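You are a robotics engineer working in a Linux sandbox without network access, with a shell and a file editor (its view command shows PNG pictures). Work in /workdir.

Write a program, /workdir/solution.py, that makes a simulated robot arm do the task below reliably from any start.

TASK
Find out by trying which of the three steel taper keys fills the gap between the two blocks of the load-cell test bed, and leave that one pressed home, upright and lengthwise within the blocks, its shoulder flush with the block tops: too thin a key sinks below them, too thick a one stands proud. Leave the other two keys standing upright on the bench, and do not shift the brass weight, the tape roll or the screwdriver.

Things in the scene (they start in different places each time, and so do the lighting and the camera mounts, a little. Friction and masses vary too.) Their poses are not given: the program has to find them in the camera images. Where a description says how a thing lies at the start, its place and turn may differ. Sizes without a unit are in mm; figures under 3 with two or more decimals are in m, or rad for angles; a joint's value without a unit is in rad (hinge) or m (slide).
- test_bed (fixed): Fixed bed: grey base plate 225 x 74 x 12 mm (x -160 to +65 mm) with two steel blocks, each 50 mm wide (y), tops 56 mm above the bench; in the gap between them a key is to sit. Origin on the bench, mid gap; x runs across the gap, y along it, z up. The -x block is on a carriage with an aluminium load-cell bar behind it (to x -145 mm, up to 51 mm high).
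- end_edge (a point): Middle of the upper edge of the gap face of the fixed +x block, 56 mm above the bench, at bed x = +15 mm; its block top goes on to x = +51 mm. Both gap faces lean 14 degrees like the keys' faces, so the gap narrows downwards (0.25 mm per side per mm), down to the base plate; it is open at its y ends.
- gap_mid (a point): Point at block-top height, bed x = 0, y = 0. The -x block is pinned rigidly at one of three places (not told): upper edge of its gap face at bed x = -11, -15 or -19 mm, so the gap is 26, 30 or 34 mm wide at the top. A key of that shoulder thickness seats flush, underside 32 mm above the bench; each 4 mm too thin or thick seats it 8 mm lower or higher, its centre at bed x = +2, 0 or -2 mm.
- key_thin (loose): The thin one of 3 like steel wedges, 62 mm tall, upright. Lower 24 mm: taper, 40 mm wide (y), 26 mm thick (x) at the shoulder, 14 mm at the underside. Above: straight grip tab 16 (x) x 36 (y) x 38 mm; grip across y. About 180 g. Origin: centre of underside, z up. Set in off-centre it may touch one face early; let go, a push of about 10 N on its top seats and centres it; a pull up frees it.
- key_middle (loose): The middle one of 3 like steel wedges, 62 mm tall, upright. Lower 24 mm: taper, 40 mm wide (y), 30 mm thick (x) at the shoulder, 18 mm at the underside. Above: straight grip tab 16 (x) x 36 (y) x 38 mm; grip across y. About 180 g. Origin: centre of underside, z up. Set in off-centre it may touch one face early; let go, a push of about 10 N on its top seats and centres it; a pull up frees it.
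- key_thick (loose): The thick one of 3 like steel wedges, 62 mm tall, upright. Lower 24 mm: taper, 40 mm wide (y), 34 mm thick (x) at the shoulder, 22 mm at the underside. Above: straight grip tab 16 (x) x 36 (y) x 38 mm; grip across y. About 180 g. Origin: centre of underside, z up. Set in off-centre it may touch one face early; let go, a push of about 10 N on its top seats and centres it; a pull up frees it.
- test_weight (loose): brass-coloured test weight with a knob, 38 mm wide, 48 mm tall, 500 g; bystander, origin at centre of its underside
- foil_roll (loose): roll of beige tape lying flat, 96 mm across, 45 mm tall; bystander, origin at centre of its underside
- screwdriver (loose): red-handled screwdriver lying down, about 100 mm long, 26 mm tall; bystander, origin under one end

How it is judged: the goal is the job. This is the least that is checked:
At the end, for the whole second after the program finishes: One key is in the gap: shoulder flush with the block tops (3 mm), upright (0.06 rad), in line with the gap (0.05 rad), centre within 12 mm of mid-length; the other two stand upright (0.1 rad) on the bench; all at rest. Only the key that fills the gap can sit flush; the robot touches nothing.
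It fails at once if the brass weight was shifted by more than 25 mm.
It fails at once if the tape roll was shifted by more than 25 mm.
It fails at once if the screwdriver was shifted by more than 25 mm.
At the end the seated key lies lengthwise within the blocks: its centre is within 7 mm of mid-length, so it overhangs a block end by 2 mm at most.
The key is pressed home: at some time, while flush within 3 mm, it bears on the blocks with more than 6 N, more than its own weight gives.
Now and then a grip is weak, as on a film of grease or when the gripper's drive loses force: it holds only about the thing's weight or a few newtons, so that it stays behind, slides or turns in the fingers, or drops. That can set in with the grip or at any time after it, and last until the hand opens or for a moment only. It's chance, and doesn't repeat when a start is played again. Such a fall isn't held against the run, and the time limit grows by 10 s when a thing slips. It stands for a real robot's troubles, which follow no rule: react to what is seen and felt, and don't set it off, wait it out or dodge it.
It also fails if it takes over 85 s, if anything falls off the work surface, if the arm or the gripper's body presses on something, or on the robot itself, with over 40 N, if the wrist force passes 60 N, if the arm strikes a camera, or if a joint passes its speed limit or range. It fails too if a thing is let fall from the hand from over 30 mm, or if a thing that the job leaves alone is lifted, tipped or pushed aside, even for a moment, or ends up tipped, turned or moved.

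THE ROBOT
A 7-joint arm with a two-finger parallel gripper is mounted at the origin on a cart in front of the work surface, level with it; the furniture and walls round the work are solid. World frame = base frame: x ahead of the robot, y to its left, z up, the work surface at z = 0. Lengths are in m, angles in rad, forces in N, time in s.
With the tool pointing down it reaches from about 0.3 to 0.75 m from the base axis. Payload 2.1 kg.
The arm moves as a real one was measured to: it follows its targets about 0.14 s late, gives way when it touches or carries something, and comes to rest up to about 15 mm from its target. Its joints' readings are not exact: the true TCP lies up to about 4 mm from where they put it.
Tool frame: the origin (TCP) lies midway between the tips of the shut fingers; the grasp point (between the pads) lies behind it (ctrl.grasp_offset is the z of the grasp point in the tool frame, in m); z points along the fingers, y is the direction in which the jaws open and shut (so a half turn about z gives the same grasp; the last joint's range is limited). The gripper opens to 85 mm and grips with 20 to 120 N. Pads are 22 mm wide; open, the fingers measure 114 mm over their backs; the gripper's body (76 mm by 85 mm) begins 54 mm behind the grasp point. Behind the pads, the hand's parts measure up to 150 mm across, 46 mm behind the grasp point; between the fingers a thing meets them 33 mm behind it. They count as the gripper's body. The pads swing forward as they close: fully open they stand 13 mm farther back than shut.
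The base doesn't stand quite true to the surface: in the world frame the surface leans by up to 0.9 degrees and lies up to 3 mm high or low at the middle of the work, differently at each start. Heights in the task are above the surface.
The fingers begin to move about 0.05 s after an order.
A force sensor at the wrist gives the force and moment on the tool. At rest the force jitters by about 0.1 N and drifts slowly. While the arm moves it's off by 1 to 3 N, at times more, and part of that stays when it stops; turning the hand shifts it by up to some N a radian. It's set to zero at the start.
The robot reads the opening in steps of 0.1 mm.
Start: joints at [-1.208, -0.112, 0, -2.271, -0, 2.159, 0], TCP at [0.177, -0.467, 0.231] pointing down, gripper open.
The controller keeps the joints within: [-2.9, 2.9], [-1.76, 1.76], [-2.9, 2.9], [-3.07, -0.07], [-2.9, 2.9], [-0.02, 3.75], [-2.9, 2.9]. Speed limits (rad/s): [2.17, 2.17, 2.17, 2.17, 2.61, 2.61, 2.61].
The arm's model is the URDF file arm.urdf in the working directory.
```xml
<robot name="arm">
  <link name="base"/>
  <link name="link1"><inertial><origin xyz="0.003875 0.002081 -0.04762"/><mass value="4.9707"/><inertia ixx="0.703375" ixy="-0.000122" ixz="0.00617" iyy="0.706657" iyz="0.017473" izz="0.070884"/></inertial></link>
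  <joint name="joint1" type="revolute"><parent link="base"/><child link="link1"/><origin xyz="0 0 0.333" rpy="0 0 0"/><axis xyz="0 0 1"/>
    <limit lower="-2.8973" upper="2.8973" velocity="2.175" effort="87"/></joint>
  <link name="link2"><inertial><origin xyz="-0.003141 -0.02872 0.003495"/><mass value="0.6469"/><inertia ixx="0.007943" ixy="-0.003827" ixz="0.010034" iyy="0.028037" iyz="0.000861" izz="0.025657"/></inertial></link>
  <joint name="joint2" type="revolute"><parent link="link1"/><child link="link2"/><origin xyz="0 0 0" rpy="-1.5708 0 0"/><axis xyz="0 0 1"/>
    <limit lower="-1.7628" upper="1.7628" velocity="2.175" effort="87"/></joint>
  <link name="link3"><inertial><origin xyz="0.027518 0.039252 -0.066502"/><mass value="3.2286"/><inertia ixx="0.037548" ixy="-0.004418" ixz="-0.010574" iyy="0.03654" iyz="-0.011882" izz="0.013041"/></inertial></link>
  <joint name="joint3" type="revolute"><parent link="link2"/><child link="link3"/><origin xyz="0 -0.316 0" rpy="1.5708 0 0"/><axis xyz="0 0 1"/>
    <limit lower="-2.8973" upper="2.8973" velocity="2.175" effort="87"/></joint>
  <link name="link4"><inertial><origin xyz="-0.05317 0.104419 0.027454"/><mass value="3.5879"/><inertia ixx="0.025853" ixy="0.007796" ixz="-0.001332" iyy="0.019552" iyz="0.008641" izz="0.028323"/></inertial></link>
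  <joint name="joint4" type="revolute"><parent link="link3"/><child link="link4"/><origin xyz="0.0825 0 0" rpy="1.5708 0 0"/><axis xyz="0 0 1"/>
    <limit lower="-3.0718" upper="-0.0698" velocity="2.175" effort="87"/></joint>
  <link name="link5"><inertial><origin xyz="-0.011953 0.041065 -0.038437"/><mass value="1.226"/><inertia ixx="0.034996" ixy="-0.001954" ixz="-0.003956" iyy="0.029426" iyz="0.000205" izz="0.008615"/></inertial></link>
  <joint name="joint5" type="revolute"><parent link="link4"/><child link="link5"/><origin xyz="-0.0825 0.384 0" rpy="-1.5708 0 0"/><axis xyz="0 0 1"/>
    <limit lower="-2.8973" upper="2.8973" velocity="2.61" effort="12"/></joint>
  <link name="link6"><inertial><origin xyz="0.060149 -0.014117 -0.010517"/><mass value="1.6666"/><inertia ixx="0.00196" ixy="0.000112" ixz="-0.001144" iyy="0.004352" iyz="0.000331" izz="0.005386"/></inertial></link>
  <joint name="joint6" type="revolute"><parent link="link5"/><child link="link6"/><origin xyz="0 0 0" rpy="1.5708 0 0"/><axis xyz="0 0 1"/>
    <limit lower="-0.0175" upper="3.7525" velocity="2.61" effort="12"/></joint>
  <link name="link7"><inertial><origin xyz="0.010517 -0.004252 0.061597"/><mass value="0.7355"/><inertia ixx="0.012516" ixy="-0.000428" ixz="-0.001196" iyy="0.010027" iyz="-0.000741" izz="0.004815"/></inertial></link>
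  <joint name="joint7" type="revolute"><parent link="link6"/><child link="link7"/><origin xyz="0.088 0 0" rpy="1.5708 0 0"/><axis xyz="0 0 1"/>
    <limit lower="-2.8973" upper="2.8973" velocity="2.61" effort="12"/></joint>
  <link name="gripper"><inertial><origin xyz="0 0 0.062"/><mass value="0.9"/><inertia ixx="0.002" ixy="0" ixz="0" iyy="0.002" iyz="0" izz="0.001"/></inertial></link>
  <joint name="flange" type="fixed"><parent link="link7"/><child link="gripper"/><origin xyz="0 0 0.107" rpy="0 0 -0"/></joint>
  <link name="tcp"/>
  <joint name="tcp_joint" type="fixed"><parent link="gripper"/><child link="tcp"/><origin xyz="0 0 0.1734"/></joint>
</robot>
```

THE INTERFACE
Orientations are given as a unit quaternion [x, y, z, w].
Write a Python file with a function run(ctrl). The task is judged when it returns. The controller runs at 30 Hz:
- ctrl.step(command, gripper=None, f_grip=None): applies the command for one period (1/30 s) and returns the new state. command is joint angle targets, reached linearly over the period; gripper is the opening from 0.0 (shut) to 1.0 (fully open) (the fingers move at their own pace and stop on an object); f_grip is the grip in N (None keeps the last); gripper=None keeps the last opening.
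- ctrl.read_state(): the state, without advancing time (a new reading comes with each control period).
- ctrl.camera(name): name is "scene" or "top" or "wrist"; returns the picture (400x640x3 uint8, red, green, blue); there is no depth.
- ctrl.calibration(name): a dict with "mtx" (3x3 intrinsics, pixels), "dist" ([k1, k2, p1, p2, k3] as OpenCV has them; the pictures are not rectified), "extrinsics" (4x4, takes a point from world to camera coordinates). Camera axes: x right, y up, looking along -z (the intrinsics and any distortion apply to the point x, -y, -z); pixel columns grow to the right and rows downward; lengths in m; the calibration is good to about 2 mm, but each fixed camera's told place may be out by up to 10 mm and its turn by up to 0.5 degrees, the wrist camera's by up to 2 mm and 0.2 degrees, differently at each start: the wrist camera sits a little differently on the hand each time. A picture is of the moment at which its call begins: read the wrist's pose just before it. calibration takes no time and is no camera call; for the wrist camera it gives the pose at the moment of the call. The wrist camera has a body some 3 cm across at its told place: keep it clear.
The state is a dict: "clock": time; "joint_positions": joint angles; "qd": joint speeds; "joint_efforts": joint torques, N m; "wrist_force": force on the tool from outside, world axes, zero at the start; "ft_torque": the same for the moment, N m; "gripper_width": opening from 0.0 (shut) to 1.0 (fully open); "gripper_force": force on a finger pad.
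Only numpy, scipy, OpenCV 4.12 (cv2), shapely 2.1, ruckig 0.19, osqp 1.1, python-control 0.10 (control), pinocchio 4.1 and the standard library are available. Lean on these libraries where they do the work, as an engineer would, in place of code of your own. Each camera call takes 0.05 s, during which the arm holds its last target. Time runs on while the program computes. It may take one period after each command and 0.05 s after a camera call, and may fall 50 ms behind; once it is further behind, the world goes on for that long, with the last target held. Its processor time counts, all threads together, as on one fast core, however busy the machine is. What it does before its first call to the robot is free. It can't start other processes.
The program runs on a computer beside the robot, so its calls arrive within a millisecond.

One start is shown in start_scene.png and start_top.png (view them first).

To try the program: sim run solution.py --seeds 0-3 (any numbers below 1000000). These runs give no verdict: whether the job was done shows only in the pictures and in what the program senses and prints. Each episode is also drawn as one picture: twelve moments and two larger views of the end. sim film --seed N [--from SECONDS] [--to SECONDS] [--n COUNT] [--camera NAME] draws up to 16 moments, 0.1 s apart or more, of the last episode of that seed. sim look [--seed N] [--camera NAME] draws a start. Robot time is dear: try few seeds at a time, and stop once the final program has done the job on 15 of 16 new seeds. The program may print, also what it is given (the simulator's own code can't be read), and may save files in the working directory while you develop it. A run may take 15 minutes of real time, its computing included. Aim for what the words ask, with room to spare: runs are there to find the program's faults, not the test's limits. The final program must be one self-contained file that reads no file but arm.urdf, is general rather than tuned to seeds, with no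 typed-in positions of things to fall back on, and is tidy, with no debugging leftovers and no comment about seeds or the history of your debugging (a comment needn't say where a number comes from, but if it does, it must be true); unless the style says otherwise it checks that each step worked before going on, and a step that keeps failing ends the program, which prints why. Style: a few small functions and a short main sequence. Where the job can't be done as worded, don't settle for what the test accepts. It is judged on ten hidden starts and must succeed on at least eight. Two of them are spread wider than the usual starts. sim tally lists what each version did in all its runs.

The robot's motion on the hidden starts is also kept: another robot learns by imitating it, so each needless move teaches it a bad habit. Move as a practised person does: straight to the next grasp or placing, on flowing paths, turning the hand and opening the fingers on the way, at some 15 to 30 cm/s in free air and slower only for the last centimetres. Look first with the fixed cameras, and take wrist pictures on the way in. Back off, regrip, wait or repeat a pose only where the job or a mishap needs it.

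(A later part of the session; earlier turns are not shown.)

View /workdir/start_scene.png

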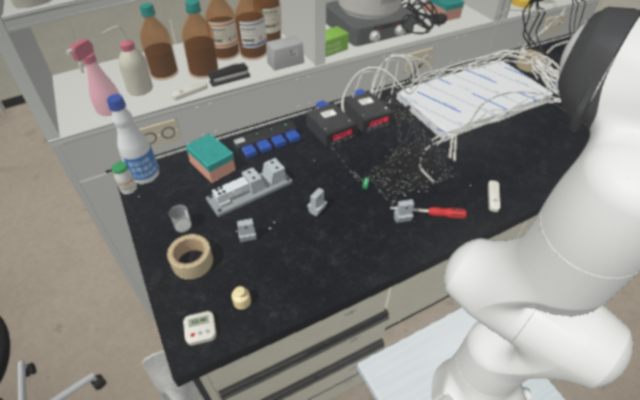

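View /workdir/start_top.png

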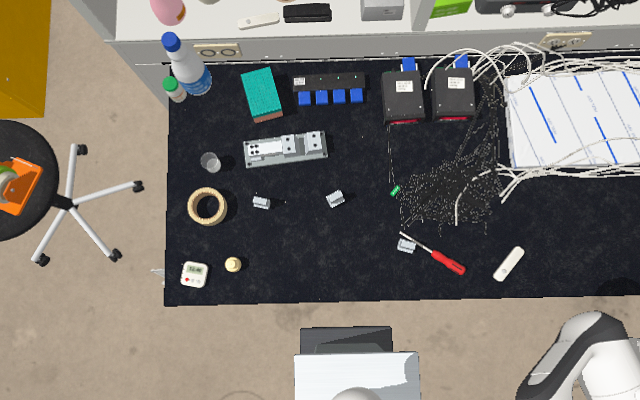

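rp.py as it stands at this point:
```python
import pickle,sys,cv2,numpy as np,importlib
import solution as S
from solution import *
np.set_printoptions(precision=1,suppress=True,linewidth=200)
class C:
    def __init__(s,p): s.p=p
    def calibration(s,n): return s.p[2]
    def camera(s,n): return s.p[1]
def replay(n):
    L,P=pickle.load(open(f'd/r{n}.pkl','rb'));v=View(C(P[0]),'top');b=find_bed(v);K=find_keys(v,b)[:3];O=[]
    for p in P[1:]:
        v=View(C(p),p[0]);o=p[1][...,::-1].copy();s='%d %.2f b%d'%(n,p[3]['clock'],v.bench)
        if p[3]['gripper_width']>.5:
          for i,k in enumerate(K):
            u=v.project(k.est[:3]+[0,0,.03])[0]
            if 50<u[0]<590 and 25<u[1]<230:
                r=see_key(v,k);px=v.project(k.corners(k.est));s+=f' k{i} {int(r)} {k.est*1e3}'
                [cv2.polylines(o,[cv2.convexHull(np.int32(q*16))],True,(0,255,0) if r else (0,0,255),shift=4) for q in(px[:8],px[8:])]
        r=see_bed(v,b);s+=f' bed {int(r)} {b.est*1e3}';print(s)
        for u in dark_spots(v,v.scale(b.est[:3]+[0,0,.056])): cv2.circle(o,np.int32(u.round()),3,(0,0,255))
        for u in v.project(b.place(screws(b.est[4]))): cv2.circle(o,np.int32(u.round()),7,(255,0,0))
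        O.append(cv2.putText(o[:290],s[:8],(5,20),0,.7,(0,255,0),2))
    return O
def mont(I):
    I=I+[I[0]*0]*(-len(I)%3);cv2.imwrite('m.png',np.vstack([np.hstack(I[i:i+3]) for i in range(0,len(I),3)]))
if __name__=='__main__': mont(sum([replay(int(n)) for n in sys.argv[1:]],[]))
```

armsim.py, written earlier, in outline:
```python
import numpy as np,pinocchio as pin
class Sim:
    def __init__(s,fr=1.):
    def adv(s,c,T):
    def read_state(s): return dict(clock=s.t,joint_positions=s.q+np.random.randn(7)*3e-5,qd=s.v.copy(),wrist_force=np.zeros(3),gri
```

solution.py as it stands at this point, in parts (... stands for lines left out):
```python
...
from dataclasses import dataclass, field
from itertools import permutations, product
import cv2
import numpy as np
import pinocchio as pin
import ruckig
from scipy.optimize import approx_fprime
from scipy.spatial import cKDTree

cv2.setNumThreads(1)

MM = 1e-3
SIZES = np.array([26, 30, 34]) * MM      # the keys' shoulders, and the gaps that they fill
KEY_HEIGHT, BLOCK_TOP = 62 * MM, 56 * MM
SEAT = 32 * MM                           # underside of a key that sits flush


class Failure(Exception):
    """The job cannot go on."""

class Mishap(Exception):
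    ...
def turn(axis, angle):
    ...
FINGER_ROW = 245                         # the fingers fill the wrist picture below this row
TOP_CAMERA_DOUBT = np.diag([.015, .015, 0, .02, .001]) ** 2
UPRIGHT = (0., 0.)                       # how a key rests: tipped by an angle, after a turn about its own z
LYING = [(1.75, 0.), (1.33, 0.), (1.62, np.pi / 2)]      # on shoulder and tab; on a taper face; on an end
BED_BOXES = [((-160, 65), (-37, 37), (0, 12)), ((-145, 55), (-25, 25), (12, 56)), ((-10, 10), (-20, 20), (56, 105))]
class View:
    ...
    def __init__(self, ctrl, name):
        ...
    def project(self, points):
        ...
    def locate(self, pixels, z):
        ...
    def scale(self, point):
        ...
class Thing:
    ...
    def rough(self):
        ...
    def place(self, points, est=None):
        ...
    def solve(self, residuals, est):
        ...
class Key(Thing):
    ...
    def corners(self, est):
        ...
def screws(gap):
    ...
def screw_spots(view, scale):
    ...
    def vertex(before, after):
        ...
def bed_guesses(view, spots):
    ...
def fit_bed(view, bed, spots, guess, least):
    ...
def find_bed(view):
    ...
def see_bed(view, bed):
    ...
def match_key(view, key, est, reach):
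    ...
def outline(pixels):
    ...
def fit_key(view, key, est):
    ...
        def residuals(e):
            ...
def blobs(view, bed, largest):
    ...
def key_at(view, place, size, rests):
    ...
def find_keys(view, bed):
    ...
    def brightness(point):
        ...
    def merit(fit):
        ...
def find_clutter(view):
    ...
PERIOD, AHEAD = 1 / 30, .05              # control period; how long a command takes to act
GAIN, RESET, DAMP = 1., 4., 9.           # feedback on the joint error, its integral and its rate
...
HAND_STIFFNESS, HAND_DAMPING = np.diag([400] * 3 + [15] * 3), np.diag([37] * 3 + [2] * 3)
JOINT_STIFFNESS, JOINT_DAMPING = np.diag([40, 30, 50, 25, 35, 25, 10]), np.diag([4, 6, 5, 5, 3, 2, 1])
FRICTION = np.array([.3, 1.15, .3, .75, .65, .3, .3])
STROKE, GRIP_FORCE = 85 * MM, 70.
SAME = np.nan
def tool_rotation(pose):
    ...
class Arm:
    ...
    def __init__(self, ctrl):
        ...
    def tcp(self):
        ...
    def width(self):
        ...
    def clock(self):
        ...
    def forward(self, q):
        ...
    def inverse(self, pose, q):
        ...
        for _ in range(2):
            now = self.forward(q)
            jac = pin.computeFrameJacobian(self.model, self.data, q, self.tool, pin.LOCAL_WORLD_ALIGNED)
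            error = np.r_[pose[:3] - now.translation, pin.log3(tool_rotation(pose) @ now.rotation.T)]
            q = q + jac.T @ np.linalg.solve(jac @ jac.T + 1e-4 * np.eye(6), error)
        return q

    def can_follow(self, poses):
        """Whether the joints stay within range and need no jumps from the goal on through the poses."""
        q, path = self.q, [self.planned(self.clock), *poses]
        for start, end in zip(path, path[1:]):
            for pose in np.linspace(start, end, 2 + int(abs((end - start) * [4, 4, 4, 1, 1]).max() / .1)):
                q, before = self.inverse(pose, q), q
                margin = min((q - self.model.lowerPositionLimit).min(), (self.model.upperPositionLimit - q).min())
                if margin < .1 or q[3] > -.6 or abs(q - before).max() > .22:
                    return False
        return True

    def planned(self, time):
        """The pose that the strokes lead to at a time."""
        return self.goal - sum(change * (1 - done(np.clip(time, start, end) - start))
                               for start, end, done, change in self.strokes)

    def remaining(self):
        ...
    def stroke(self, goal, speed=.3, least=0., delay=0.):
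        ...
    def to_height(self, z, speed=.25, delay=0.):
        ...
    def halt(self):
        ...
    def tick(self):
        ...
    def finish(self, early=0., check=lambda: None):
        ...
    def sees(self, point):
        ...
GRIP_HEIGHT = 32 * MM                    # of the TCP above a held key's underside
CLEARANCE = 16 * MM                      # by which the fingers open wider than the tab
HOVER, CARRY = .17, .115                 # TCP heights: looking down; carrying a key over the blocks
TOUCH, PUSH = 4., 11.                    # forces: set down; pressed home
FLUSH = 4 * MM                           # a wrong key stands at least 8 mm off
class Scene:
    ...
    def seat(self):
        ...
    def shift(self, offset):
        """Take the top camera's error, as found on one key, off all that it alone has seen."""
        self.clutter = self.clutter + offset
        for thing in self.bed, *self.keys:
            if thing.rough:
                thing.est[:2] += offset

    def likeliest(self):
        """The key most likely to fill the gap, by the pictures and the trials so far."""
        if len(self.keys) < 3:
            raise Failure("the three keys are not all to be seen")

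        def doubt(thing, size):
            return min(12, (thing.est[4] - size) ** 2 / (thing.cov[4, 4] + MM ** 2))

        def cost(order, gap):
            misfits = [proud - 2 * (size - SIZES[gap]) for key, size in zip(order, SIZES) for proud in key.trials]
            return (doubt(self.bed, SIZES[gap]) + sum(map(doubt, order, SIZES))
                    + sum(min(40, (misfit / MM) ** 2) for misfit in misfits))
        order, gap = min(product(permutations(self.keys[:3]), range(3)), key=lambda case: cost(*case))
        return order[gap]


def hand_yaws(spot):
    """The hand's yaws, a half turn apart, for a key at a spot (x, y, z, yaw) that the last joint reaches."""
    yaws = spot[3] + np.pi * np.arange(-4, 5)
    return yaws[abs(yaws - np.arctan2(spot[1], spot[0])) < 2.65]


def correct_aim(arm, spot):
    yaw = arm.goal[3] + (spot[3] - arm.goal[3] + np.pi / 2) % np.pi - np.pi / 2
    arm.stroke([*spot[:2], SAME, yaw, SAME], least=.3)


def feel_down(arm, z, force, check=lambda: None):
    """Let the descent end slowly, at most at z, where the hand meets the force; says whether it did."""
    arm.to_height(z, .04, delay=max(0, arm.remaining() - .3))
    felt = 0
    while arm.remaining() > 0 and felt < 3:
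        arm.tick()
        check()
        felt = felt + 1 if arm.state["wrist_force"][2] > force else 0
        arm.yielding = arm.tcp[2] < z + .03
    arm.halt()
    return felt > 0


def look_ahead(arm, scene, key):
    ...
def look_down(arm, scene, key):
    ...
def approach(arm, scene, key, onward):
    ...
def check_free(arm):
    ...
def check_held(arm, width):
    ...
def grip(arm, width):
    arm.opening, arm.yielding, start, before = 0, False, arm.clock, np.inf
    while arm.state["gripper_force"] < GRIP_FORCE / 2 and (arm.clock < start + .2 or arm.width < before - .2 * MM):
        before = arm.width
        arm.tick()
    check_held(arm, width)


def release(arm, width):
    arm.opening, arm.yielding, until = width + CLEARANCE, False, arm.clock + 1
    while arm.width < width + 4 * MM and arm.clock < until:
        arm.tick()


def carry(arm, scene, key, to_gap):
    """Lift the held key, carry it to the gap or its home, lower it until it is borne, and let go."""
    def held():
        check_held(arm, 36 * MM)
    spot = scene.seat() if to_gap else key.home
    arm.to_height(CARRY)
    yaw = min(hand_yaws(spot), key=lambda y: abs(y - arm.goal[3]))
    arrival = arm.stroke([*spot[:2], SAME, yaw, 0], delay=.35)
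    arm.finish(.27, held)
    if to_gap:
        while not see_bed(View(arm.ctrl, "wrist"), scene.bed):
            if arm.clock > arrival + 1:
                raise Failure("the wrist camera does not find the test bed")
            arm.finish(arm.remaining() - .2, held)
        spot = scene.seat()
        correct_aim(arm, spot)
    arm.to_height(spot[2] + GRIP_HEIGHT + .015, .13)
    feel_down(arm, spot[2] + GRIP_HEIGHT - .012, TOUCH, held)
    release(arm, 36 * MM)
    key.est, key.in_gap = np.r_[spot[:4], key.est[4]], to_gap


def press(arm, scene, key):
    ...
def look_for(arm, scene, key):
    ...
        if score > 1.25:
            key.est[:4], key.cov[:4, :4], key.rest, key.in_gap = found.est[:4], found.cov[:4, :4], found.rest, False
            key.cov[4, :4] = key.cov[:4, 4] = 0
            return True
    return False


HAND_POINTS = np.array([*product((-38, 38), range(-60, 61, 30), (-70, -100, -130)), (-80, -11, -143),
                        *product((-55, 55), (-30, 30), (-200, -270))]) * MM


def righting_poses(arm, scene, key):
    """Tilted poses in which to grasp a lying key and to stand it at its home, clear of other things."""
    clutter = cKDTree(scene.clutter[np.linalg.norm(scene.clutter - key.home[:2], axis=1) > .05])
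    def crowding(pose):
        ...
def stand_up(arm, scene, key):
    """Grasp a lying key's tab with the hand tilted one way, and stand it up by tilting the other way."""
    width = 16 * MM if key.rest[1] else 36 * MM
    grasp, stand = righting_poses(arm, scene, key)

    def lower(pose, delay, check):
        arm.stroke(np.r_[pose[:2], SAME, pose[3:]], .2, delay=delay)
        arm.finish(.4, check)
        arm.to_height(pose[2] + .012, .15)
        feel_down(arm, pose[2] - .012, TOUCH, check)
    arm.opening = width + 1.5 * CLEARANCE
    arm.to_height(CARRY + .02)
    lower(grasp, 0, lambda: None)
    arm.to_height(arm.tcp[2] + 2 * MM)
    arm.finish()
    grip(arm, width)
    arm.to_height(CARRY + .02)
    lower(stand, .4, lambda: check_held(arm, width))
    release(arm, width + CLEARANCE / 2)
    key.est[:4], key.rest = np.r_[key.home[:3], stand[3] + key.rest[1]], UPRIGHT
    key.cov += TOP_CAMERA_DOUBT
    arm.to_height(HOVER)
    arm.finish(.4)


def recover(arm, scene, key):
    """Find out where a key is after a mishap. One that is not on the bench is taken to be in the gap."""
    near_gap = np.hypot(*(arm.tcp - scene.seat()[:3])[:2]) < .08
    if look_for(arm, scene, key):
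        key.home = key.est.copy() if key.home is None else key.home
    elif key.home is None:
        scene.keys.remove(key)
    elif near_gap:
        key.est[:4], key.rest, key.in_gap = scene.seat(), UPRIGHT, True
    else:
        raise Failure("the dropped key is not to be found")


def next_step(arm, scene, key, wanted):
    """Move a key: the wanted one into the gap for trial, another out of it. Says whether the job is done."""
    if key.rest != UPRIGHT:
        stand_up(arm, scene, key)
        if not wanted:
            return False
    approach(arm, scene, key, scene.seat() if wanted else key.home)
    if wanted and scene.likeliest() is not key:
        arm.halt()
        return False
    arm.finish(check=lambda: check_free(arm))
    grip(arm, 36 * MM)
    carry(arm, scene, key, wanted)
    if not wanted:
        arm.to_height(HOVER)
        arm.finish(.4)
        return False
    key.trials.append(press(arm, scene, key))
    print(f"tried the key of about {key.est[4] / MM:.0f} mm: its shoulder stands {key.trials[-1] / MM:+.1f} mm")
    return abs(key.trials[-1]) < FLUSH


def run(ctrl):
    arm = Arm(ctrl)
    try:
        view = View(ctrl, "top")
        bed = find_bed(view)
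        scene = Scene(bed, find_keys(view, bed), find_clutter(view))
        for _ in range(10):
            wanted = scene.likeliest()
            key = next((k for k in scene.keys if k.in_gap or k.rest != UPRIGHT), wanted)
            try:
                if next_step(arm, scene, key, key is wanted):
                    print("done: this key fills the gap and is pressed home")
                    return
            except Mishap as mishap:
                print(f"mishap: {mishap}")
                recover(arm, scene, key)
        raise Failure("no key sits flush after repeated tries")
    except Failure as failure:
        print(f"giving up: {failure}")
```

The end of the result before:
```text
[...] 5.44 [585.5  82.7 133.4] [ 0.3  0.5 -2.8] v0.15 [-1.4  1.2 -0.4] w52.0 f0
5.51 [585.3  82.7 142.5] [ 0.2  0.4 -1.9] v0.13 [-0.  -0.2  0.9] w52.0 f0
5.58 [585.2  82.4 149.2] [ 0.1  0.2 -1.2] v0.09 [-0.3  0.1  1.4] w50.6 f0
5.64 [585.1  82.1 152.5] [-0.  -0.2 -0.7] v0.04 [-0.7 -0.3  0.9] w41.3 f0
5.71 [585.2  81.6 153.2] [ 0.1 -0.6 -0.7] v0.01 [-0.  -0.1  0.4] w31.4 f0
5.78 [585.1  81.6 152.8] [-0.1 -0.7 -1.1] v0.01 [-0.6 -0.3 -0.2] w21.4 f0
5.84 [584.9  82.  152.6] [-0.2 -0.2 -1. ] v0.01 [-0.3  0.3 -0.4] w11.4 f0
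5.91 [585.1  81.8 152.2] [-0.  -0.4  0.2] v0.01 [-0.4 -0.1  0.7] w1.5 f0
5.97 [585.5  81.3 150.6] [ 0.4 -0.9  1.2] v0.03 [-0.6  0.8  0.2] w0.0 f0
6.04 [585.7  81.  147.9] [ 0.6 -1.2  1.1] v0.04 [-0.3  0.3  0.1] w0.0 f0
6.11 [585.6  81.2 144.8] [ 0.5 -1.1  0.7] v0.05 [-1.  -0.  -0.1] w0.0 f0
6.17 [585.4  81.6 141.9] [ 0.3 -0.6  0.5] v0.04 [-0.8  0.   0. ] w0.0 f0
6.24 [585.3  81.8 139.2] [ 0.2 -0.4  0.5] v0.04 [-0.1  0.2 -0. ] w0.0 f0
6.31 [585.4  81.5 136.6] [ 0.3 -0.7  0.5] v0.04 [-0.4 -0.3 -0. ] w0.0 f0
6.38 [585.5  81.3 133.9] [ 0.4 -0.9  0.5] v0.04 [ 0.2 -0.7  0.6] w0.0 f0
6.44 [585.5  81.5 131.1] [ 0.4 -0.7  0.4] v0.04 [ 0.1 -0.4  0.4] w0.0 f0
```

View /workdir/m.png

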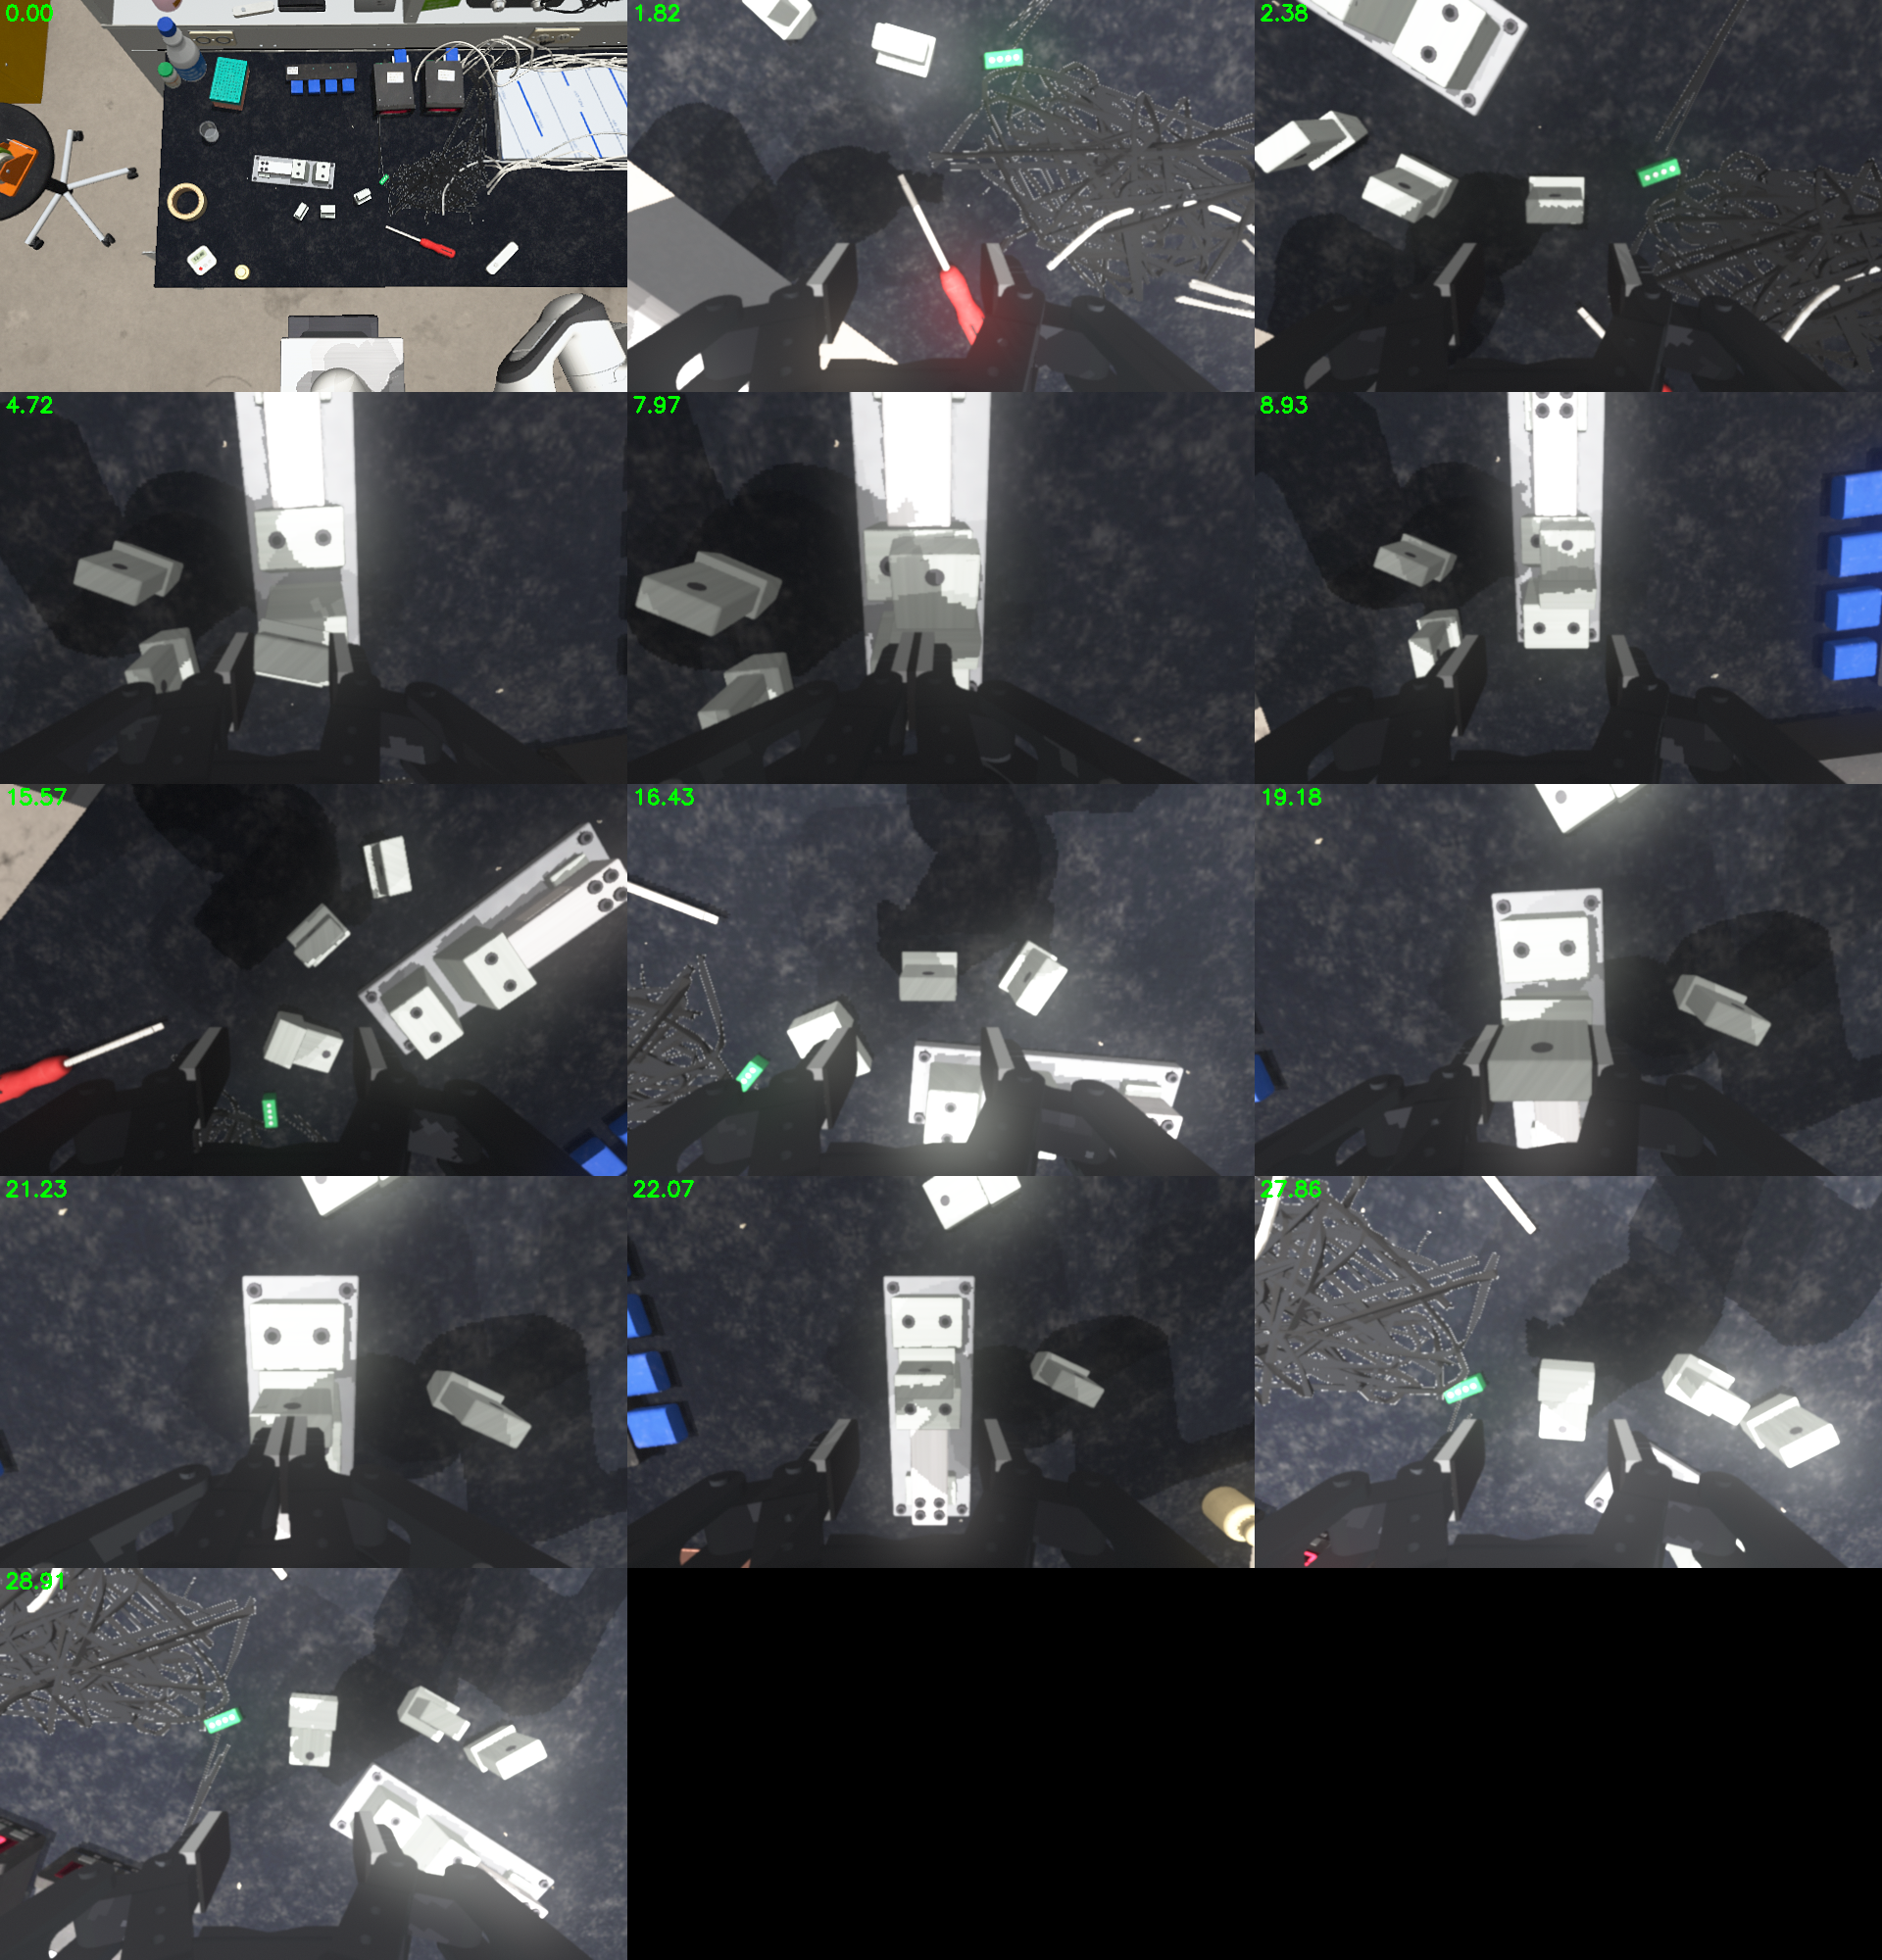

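```bash
cd /workdir; cat > tr.py <<'E'
from rp import *
import armsim,time
np.set_printoptions(precision=2)
L,P=pickle.load(open('d/r28_41.pkl','rb'));v=View(C(P[0]),'top');b=find_bed(v);sc=Scene(b,find_keys(v,b),find_clutter(v))
for x,y in((.42,.1),(.53,-.04),(.64,-.1)):
  for yaw in np.arange(8)*np.pi/4+.39:
    s=armsim.Sim();a=Arm(s);g=np.array([x,y,.19,-1.5,0])
    for p in np.linspace(a.goal,g,30): a.q=a.inverse(p,a.q);a.q[2]*=.5
    a.q=a.inverse(g,a.q);a.goal=g;s.q=a.q.copy();s.c=s.q.copy();s.h=[s.c]*24
    k=Key(np.array([x,y,0,yaw,.03]),rest=LYING[0],home=sc.keys[1].est);t=time.process_time()
    try: gr,st=righting_poses(a,sc,k)
    except Failure: print(x,round(yaw,2),'FAIL',time.process_time()-t);continue
    t=time.process_time()-t;mx=0
    for p in (np.r_[gr[:2],.135,gr[3:]],gr,np.r_[gr[:2],.135,gr[3:]],np.r_[st[:2],.135,st[3:]],st,np.r_[st[:2],.17,st[3:]],np.r_[st[:2],.17,min(hand_yaws(st),key=lambda y:abs(y-st[3])),0]):
        a.stroke(p,.2)
        while a.remaining()>0: a.tick();mx=max(mx,(abs(s.v)/a.model.velocityLimit).max())
    print(x,round(yaw,2),gr[3:],st[3:],'%.2f %.2f'%(t,mx),s.q)
E
OMP_NUM_THREADS=1 python tr.py
```

```text
0.42 0.39 [0.39 0.8 ] [-1.97 -0.95] 0.05 0.57 [-0.07  0.03 -0.06 -2.27  0.    2.3   1.83]
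0.42 1.18 [1.18 0.8 ] [ 1.96 -0.95] 0.02 0.65 [-0.    0.03 -0.13 -2.27  0.    2.31 -2.09]
0.42 1.96 [-1.18 -0.8 ] [-1.18  0.95] 0.01 0.59 [-0.1   0.03 -0.03 -2.27  0.    2.31  1.05]
0.42 2.75 [2.75 0.8 ] [ 0.39 -0.95] 0.04 1.11 [-0.03  0.03 -0.1  -2.27  0.    2.3  -0.52]
0.42 3.53 FAIL 0.028861503000000344
0.42 4.32 [ 1.18 -0.5 ] [-1.18  1.25] 0.03 0.72 [ 0.36  0.03 -0.49 -2.27  0.02  2.31  1.04]
0.42 5.1 [ 1.96 -0.8 ] [3.53 0.95] 0.04 0.56 [ 1.57 -0.97 -1.49 -2.19 -1.04  1.84  0.18]
0.42 5.89 [-0.4  0.8] [-2.75 -0.95] 0.07 0.55 [-0.    0.03 -0.13 -2.27  0.    2.31  2.62]
0.53 0.39 FAIL 0.06460390000000071
0.53 1.18 [-1.97 -0.5 ] [-1.18  1.25] 0.01 0.56 [-0.22  0.03  0.09 -2.27 -0.    2.31  1.05]
0.53 1.96 [-1.18 -0.5 ] [-1.18  1.25] 0.01 0.58 [-0.2   0.03  0.07 -2.27 -0.    2.31  1.05]
0.53 2.75 FAIL 0.029697063000000412
0.53 3.53 FAIL 0.027150841000000092
0.53 4.32 [-1.97  0.8 ] [-1.97 -0.95] 0.05 0.50 [-0.08  0.03 -0.05 -2.27  0.    2.3   1.83]
0.53 5.1 [-1.18  0.8 ] [-1.18 -0.95] 0.06 0.59 [-0.02  0.03 -0.12 -2.27  0.01  2.3   1.04]
0.53 5.89 [-0.4  0.8] [-2.75 -0.95] 0.03 0.55 [-0.04  0.03 -0.09 -2.27  0.    2.31  2.62]
0.64 0.39 FAIL 0.05940835500000041
0.64 1.18 [-1.97 -0.5 ] [-1.18  1.25] 0.01 0.46 [-0.26  0.03  0.13 -2.27 -0.01  2.31  1.06]
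0.64 1.96 [-1.18 -0.65] [-1.18  1.1 ] 0.01 0.48 [-0.25  0.03  0.12 -2.27 -0.01  2.31  1.06]
0.64 2.75 [-0.4 -0.5] [-1.18  1.25] 0.01 0.50 [-0.28  0.03  0.15 -2.27 -0.01  2.31  1.06]
0.64 3.53 [ 0.39 -0.5 ] [2.75 1.25] 0.05 0.67 [-0.19  0.03  0.06 -2.27  0.    2.3   0.27]
0.64 4.32 [ 1.18 -0.65] [-1.18  1.1 ] 0.03 0.62 [-0.28  0.03  0.15 -2.27 -0.01  2.31  1.06]
0.64 5.1 [ 1.96 -0.65] [1.96 1.1 ] 0.09 0.65 [-0.27  0.03  0.14 -2.27 -0.01  2.3  -2.09]
0.64 5.89 FAIL 0.025085558000000674
```

```bash
cd /workdir; python - <<'E'
s=open('solution.py').read()
def rep(a,b):
    global s
    assert s.count(a)==1,a
    s=s.replace(a,b)
a=s.index("    def can_follow");b=s.index("    def planned");s=s[:a]+s[b:]
a=s.index("HAND_POINTS = ");b=s.index("def run(")
s=s[:a]+'''def recover(arm, scene, key):
    """Find out where a key is after a mishap. One that is not on the bench is sought in the gap."""
    near_gap = np.hypot(*(arm.tcp - scene.seat()[:3])[:2]) < .08
    key.trials.clear()
    if look_for(arm, scene, key):
        key.home = key.est.copy() if key.home is None else key.home
    elif key.home is None:
        scene.keys.remove(key)
    elif near_gap:
        key.est[:4], key.rest, key.in_gap = scene.seat() - [0, 0, .005, 0], UPRIGHT, True
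    else:
        raise Failure("the dropped key is not to be found")


def move_lying(arm, key, grasp, place):
    """Grasp a lying key's tab in one pose, with the fingertips just off the bench, and set it down in another."""
    def lower(pose, check):
        arm.to_height(CARRY)
        arm.stroke(np.r_[pose[:2], SAME, pose[3:]], .25, delay=.4)
        arm.finish(.35, check)
        arm.to_height(pose[2] + .012, .15)
        feel_down(arm, pose[2] - .012, TOUCH, check)
    width = 16 * MM if key.rest[1] else TAB
    arm.opening = width + CLEARANCE
    lower(grasp, lambda: None)
    arm.to_height(arm.tcp[2] + 2 * MM)
    arm.finish()
    grip(arm, width)
    lower(place, lambda: check_held(arm, width))
    release(arm, width)


def stand_up(arm, scene, key):
    """Lay a fallen key sideways to the arm in a clearing; regrasp it with the hand tilted and tilt it upright."""
    tab = key.place(np.array([14 * MM, 0, 0]))
    spot = scene.clearing(key)
    yaw = nearest(hand_yaws(key.est), arm.goal[3])
    sideways = nearest(hand_yaws(spot), yaw)
    move_lying(arm, key, np.r_[tab, yaw, 0], np.r_[spot[:3], sideways, 0])
    lean = np.sign(np.cos(yaw - key.est[3]))
    move_lying(arm, key, np.r_[spot[:2], spot[2] + 8 * MM, sideways, lean * .8],
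               np.r_[spot[:2], spot[2] + 38 * MM, sideways, lean * (.8 - key.rest[0])])
    key.est[:4], key.rest = np.r_[spot[:3], sideways + key.rest[1]], UPRIGHT
    key.home = key.est.copy()
    arm.to_height(HOVER)
    arm.stroke([SAME, SAME, SAME, SAME, 0], delay=.35)
    arm.finish()
    look_down(arm, scene, key)


def take_out(arm, scene, key):
    """Pull a key from the gap, put it back in its place and check that it stands there."""
    approach(arm, scene, key, key.home)
    grasp(arm)
    carry(arm, scene, key, to_gap=False)
    arm.to_height(HOVER)
    arm.finish(.2)
    look_down(arm, scene, key)


def try_key(arm, scene, key):
    """Set a key in the gap and press it home; says whether it sits flush."""
    approach(arm, scene, key, scene.seat())
    if scene.likeliest() is not key:
        arm.halt()
        return False
    grasp(arm)
    carry(arm, scene, key, to_gap=True)
    proud = press(arm, scene, key)
    key.trials.append(proud)
    print(f"tried a key of about {key.est[4] / MM:.0f} mm: its shoulder stands {proud / MM:+.1f} mm from flush")
    return abs(proud) < FLUSH


'''+s[b:]
a=s.index("        for _ in range(10):");b=s.index("    except Failure as")
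s=s[:a]+'''        while arm.clock < LAST_START:
            key = next((k for k in scene.keys if k.in_gap or k.rest != UPRIGHT), None) or scene.likeliest()
            try:
                if key.in_gap:
                    take_out(arm, scene, key)
                elif key.rest != UPRIGHT:
                    stand_up(arm, scene, key)
                elif try_key(arm, scene, key):
                    print("done: this key fills the gap and is pressed home")
                    return
            except Mishap as mishap:
                print(f"mishap: {mishap}")
                recover(arm, scene, key)
        raise Failure("no key sits flush, and the time is running out")
'''+s[b:]
rep("FLUSH = 4","LAST_START = 72.                         # no new step is begun after this time\nFLUSH = 4")
s=s.replace("36 * MM","TAB")
rep("KEY_HEIGHT, BLOCK_TOP = 62 * MM, 56 * MM","KEY_HEIGHT, TAB, BLOCK_TOP = 62 * MM, 36 * MM, 56 * MM")
rep("def release(",'''def grasp(arm):
    """End the descent round a standing key and grip its tab."""
    arm.finish(check=lambda: check_free(arm))
    grip(arm, TAB)


def release(''')
rep("def move_lying(arm, key, grasp, place)","def move_lying(arm, key, pick, place)");rep("lower(grasp,","lower(pick,")
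rep("def correct_aim",'''def nearest(values, to):
    return values[abs(values - to).argmin()]


def correct_aim''')
rep("min(hand_yaws(spot), key=lambda y: abs(y - arm.goal[3]))","nearest(hand_yaws(spot), arm.goal[3])")
rep("feel_down(arm, spot[2] + GRIP_HEIGHT - .012, TOUCH, held)","feel_down(arm, spot[2] + (GRIP_HEIGHT - .012 if to_gap else 0), TOUCH, held)")
rep("arm.yielding = arm.tcp[2] < z + .03","arm.yielding = arm.tcp[2] < z + .035")
rep('''    def likeliest(self)''','''    def clearing(self, key):
        """x, y, z and yaw of a free strip of bench near a key, sideways to the arm and in easy reach."""
        others = [other.est[:2] for other in self.keys[:3] if other is not key]
        things = cKDTree(np.vstack([self.clutter[np.linalg.norm(self.clutter - key.home[:2], axis=1) > .04], others]))
        radius, bearing = (grid.ravel() for grid in np.mgrid[.4:.6:.02, -.5:.5:.04])
        strips = (radius[:, None] + 1j * np.linspace(-.09, .09, 7)) * np.exp(1j * bearing[:, None])
        room = things.query(np.stack([strips.real, strips.imag], -1))[0].min(1)
        best = (np.minimum(room, .08) - .05 * abs(strips[:, 3] - complex(*key.est[:2]))).argmax()
        return np.array([strips[best, 3].real, strips[best, 3].imag, key.est[2], bearing[best] + np.pi / 2])

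    def likeliest(self)''')
open('solution.py','w').write(s)
E
sed -i "s/;wrap('righting_poses'.*$/;wrap('move_lying',lambda a,r:np.array(a[2:]).round(3).tolist())/" mk.py
cat > tr.py <<'E'
from rp import *
import armsim,time
np.set_printoptions(precision=2)
for r in(.4,.58):
 for be in(-.5,.48):
  for fl in(1,-1):
   for lean in(1,-1):
    s=armsim.Sim();a=Arm(s);x,y=r*np.cos(be),r*np.sin(be);yaw=be+fl*np.pi/2;g=np.array([x,y,.115,yaw,0])
    for p in np.linspace(a.goal,g,40): a.q=a.inverse(p,a.q);a.q[2]*=.5
    a.q=a.inverse(g,a.q);a.goal=g;s.q=a.q.copy();s.c=s.q.copy();s.h=[s.c]*24;mx=0;mg=9;er=0
    for z,t in((.115,.8),(.008,.8),(.115,.8),(.115,-.95),(.038,-.95),(.17,-.95),(.17,0)):
        a.stroke([x,y,z,yaw,t*lean],.3)
        while a.remaining()>0: a.tick();mx=max(mx,(abs(s.v)/a.model.velocityLimit).max());mg=min(mg,(s.q-a.model.lowerPositionLimit).min(),(a.model.upperPositionLimit-s.q).min());er=max(er,np.linalg.norm(a.tcp-a.planned(s.t)[:3]))
    print(r,be,fl,lean,'%.2f %.2f %.4f'%(mx,mg,er),s.q)
E
OMP_NUM_THREADS=1 python tr.py
```

```text
0.4 -0.5 1 1 0.78 0.07 0.0027 [-0.64 -0.32  0.15 -2.66  0.06  2.34 -1.62]
0.4 -0.5 1 -1 0.78 0.08 0.0027 [-0.38 -0.32 -0.13 -2.66 -0.05  2.34 -1.53]
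0.4 -0.5 -1 1 0.78 0.06 0.0027 [-0.4  -0.32 -0.1  -2.66 -0.04  2.34  1.6 ]
0.4 -0.5 -1 -1 0.78 0.07 0.0027 [-0.66 -0.32  0.17 -2.66  0.07  2.34  1.52]
0.4 0.48 1 1 0.78 0.07 0.0027 [ 0.33 -0.32  0.16 -2.66  0.07  2.34 -1.62]
0.4 0.48 1 -1 0.78 0.08 0.0027 [ 0.59 -0.32 -0.11 -2.66 -0.05  2.34 -1.54]
0.4 0.48 -1 1 0.78 0.05 0.0027 [ 0.56 -0.32 -0.08 -2.66 -0.03  2.34  1.59]
0.4 0.48 -1 -1 0.78 0.07 0.0027 [ 0.29 -0.32  0.19 -2.66  0.08  2.34  1.51]
0.58 -0.5 1 1 0.64 0.44 0.0026 [-0.58  0.19  0.09 -2.06 -0.02  2.25 -1.55]
0.58 -0.5 1 -1 0.64 0.47 0.0024 [-0.47  0.19 -0.04 -2.06  0.01  2.25 -1.58]
0.58 -0.5 -1 1 0.64 0.42 0.0026 [-0.45  0.19 -0.05 -2.06  0.01  2.25  1.56]
0.58 -0.5 -1 -1 0.64 0.45 0.0026 [-0.57  0.19  0.07 -2.06 -0.02  2.25  1.58]
0.58 0.48 1 1 0.64 0.44 0.0026 [ 0.39  0.19  0.1  -2.06 -0.02  2.25 -1.55]
0.58 0.48 1 -1 0.64 0.47 0.0025 [ 0.5   0.19 -0.02 -2.06  0.01  2.25 -1.58]
0.58 0.48 -1 1 0.64 0.41 0.0024 [ 0.51  0.19 -0.03 -2.06  0.01  2.25  1.56]
0.58 0.48 -1 -1 0.64 0.45 0.0026 [ 0.39  0.19  0.09 -2.06 -0.02  2.25  1.59]
```

```bash
cd /workdir; sed -i 's/np.mgrid\[.4:.6:.02/np.mgrid[.46:.6:.02/' solution.py
cat > inj_drop.py <<'E'
_s=W.step;ST={'t':None,'n':0}
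def _st(s,q,g=None,f=None):
    st=s.c.read_state()
    if ST['t'] is None and st['gripper_force']>50: ST['t']=st['clock']
    if ST['t'] and 0<st['clock']-ST['t']-DD<.3: g=40/85
    return _s(s,q,g,f)
W.step=_st
DD=.75
E
python mk.py inj_drop.py; sim run dev.py --seeds 6,8,10,18 | grep -v -e printed
```

```text
seed 6: ran (39.53 s, 0.24 s of it while the program computed)
  peaks (forces smoothed over 0.04 s; joint_speed as a share of its limit): {'wrist_N': 24.84, 'joint_speed': 0.74}
    0.12 find_keys (array([  679.5,    95. ,    -0.6, -1650.7,    34.1]), [[422.5, 74.4, 34.2], [484.4, 160.8, 30.3], [498.8, -24.9, 26.8], [342.3, 283.1, 36.1], [630.3, 361.4, 33.7]])
    2.65 approach (array([420.1,  77.1,   2.8, 716.4,  33.5]), array([  0.5,   4.4, 107.8]))
    mishap: the key is not between the fingers
    6.93 look_for (True, array([ 483.8,  112.1,    3. , 3463.9,   33.5]), (1.62, 1.5707963267948966))
    10.70 feel_down (True, array([470.3, 106.9,   2.2]), array([-9.7, -1.6, 24.8]))
    13.93 feel_down (True, array([ 571.4, -104.6,   14.7]), array([-5.1, -0.5, 14.7]))
    14.03 move_lying [[0.471, 0.108, 0.003, 0.322, 0.0], [0.571, -0.104, 0.003, 1.391, 0.0]]
    16.00 feel_down (True, array([ 576.8, -104.1,   51.2]), array([ 4.2, -1.4, 13.9]))
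    mishap: the key is not between the fingers
    18.54 look_for (True, array([ 588.6,  -79.4,    2.1, 3563.2,   33.5]), (1.33, 0.0))
    21.38 feel_down (True, array([576.3, -84.3,  -1.5]), array([-5.2,  0.2, 13.9]))
    24.57 feel_down (True, array([ 572.2, -105.1,    9. ]), array([-4.1, -1.1, 13.3]))
    24.68 move_lying [[0.576, -0.085, 0.002, 0.422, 0.0], [0.571, -0.104, 0.002, 1.391, 0.0]]
    27.31 feel_down (True, array([ 571.1, -104.4,    6. ]), array([-4.2, -1.8,  9.7]))
    30.77 feel_down (True, array([ 571.4, -104.6,   38.8]), array([-2.9,  0.4,  9.9]))
    30.88 move_lying [[0.571, -0.104, 0.01, 1.391, -0.8], [0.571, -0.104, 0.04, 1.391, 0.53]]
    32.41 approach (array([ 573.7,  -89.9,    9.2, 1384.7,   33.1]), array([ -3.1, -12.8, 129.8]))
    35.69 feel_down (True, array([675.7, 103.3,  74.7]), array([-3.2, -1.9,  7.2]))
    37.29 feel_down (True, array([675.8, 103.2,  94.9]), array([-5.3, -1.6, 16. ]))
    38.23 press [  674.8   101.8     1.5 -1652.     34.4]
    tried a key of about 33 mm: its shoulder stands -0.6 mm from flush
    done: this key fills the gap and is pressed home
    log 32_94 weak ticks 58
seed 8: ran (33.25 s, 0.4 s of it while the program computed)
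  peaks (forces smoothed over 0.04 s; joint_speed as a share of its limit): {'wrist_N': 29.75, 'joint_speed': 0.66}
    0.12 find_keys (array([  703.4,     2.6,    -0.1, -1368.1,    34. ]), [[439.1, 124.3, 34.0], [570.3, -14.5, 29.4], [524.3, 95.7, 25.1], [661.4, 408.1, 36.3]])
    2.83 approach (array([436. , 128.6,  -0.6, 898. ,  33.8]), array([  1.3,   3.5, 107.6]))
    mishap: the key is not between the fingers
    6.10 look_for (True, array([ 525.4,   34.7,   -5. , 4387.6,   33.8]), (1.75, 0.0))
    7.83 feel_down (True, array([527.6,  21.6,  48.4]), array([-4.4,  2.7, 24.5]))
    mishap: the key is not between the fingers
    10.06 look_for (True, array([ 526.4,   34.3,   -2. , 4377.4,   33.8]), (1.33, 0.0))
    11.66 feel_down (True, array([526.8,  21.8,  17.4]), array([-0.1,  0.9,  8.9]))
    mishap: the key is not between the fingers
    13.73 look_for (True, array([ 526.5,   34.3,   -2.2, 4383.3,   33.8]), (1.33, 0.0))
    15.37 feel_down (True, array([527. ,  22.1,  15.2]), array([-1. ,  1.5,  8.5]))
    17.93 feel_down (True, array([479.3, -65.9,  16.4]), array([-5. ,  0.8, 20.2]))
    18.07 move_lying [[0.522, 0.021, -0.002, -1.9, 0.0], [0.475, -0.067, -0.002, -1.711, 0.0]]
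    20.63 feel_down (True, array([475.9, -67.5,   4.5]), array([-2.7,  0. ,  9.2]))
    23.87 feel_down (True, array([478.3, -68.8,  46.6]), array([-3.2,  1.7, 14.3]))
    24.00 move_lying [[0.475, -0.067, 0.006, -1.711, 0.8], [0.475, -0.067, 0.036, -1.711, -0.53]]
    25.60 approach (array([  483.4,   -43.2,    -1.4, -1706.7,    34.4]), array([ -7.9, -20.6, 141. ]))
    29.48 feel_down (False, array([704.3,  12.6,  57.1]), array([-1.4,  0.5,  3.7]))
    31.02 feel_down (True, array([703.9,  12.2,  93.1]), array([-4.8, -0. , 16.4]))
    31.95 press [  703.1    11.      1.2 -1364.2    33.9]
    tried a key of about 34 mm: its shoulder stands -2.1 mm from flush
    done: this key fills the gap and is pressed home
    log 31_1 weak ticks 89
seed 10: ran (30.14 s, 0.14 s of it while the program computed)
  peaks (forces smoothed over 0.04 s; joint_speed as a share of its limit): {'wrist_N': 25.02, 'joint_speed': 1.0}
    0.11 find_keys (array([  571.9,     9.9,    -0.5, -1817.9,    33.7]), [[430.2, 100.1, 29.1], [341.0, 258.5, 34.3], [470.2, 19.4, 25.7], [634.2, 373.4, 36.7]])
    3.17 approach (array([ 339. ,  251.5,    1.1, 2190.4,   34.6]), array([  0.1,   5.5, 101.5]))
    mishap: the key is not between the fingers
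    7.42 look_for (True, array([ 356. ,  144.1,    3.9, 3826. ,   34.6]), (1.33, 0.0))
    11.32 feel_down (True, array([345.4, 134.3,   0.3]), array([-4.5, -0.4, 12.5]))
    15.26 feel_down (True, array([ 424.6, -228.8,    0.8]), array([-2.7,  0.4, 11.5]))
    15.36 move_lying [[0.345, 0.135, 0.004, 0.684, 0.0], [0.421, -0.23, 0.004, 1.071, 0.0]]
    18.02 feel_down (True, array([ 421.8, -230.8,    5.6]), array([-2.3,  0.3,  8.3]))
    21.29 feel_down (True, array([ 422.9, -229.5,   45.9]), array([-1.1,  1.6, 10.8]))
    21.39 move_lying [[0.421, -0.23, 0.012, 1.071, -0.8], [0.421, -0.23, 0.042, 1.071, 0.53]]
    22.93 approach (array([ 432.4, -216.1,   11.7, 1066.5,   33.8]), array([-11.5, -13.6, 123.8]))
    26.24 feel_down (True, array([572.4,   9.5,  77.5]), array([-1.6, -2.6,  4.2]))
    27.91 feel_down (True, array([572.4,  12.3,  94.5]), array([-5.3, -0.7, 17.7]))
    28.84 press [  571.3    11.     -1.3 -1810.6    33.8]
    tried a key of about 34 mm: its shoulder stands +1.7 mm from flush
    done: this key fills the gap and is pressed home
    log 29_95 weak ticks 2
seed 18: ran (28.9 s, 0.13 s of it while the program computed)
  peaks (forces smoothed over 0.04 s; joint_speed as a share of its limit): {'wrist_N': 20.13, 'joint_speed': 0.59}
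    0.11 find_keys (array([  670.9,   -55.6,    -1.2, -1864.5,    25.4]), [[484.6, 11.0, 34.5], [391.5, 318.4, 29.7], [520.9, 146.2, 25.9], [650.5, 408.4, 35.9]])
    3.01 approach (array([515.2, 143.2,   2. , 755.8,  25.3]), array([  6.4,   4.6, 104.9]))
    mishap: the key is not between the fingers
    7.28 look_for (True, array([ 527. ,   47.6,    0.3, 3745.7,   25.3]), (1.75, 0.0))
    9.75 feel_down (True, array([515.2,  39.4,  -1.7]), array([-6.3, -0.9, 15.1]))
    13.25 feel_down (True, array([534.8, 165.7,   2. ]), array([-4.6, -2. ,  9.9]))
    13.35 move_lying [[0.515, 0.04, 0.0, 0.604, 0.0], [0.535, 0.165, 0.0, 1.871, 0.0]]
    15.85 feel_down (True, array([535.1, 165.7,   6.8]), array([-1.1, -0.5,  7.6]))
    19.48 feel_down (True, array([536.3, 166. ,  45.1]), array([-1.8,  0. ,  8.2]))
    19.58 move_lying [[0.535, 0.165, 0.008, 1.871, -0.8], [0.535, 0.165, 0.038, 1.871, 0.95]]
    21.42 approach (array([ 532. ,  172.1,    1.4, 1882.5,   25.8]), array([  2.4,  -6.1, 137. ]))
    25.13 feel_down (True, array([667.2, -59.4,  64. ]), array([-0.8, -0.7,  4.2]))
    26.67 feel_down (True, array([667.1, -60.6,  97.6]), array([-4.8, -0.4, 17.1]))
    27.60 press [  666.3   -58.      6.3 -1860.8    25.8]
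    tried a key of about 26 mm: its shoulder stands -2.7 mm from flush
    done: this key fills the gap and is pressed home
    log 30_0 weak ticks 69
seed 6 drawn, picture: /workdir/pics/film_34_6.png
seed 8 drawn, picture: /workdir/pics/film_34_8.png
seed 10 drawn, picture: /workdir/pics/film_34_10.png
seed 18 drawn, picture: /workdir/pics/film_34_18.png
4 run
```

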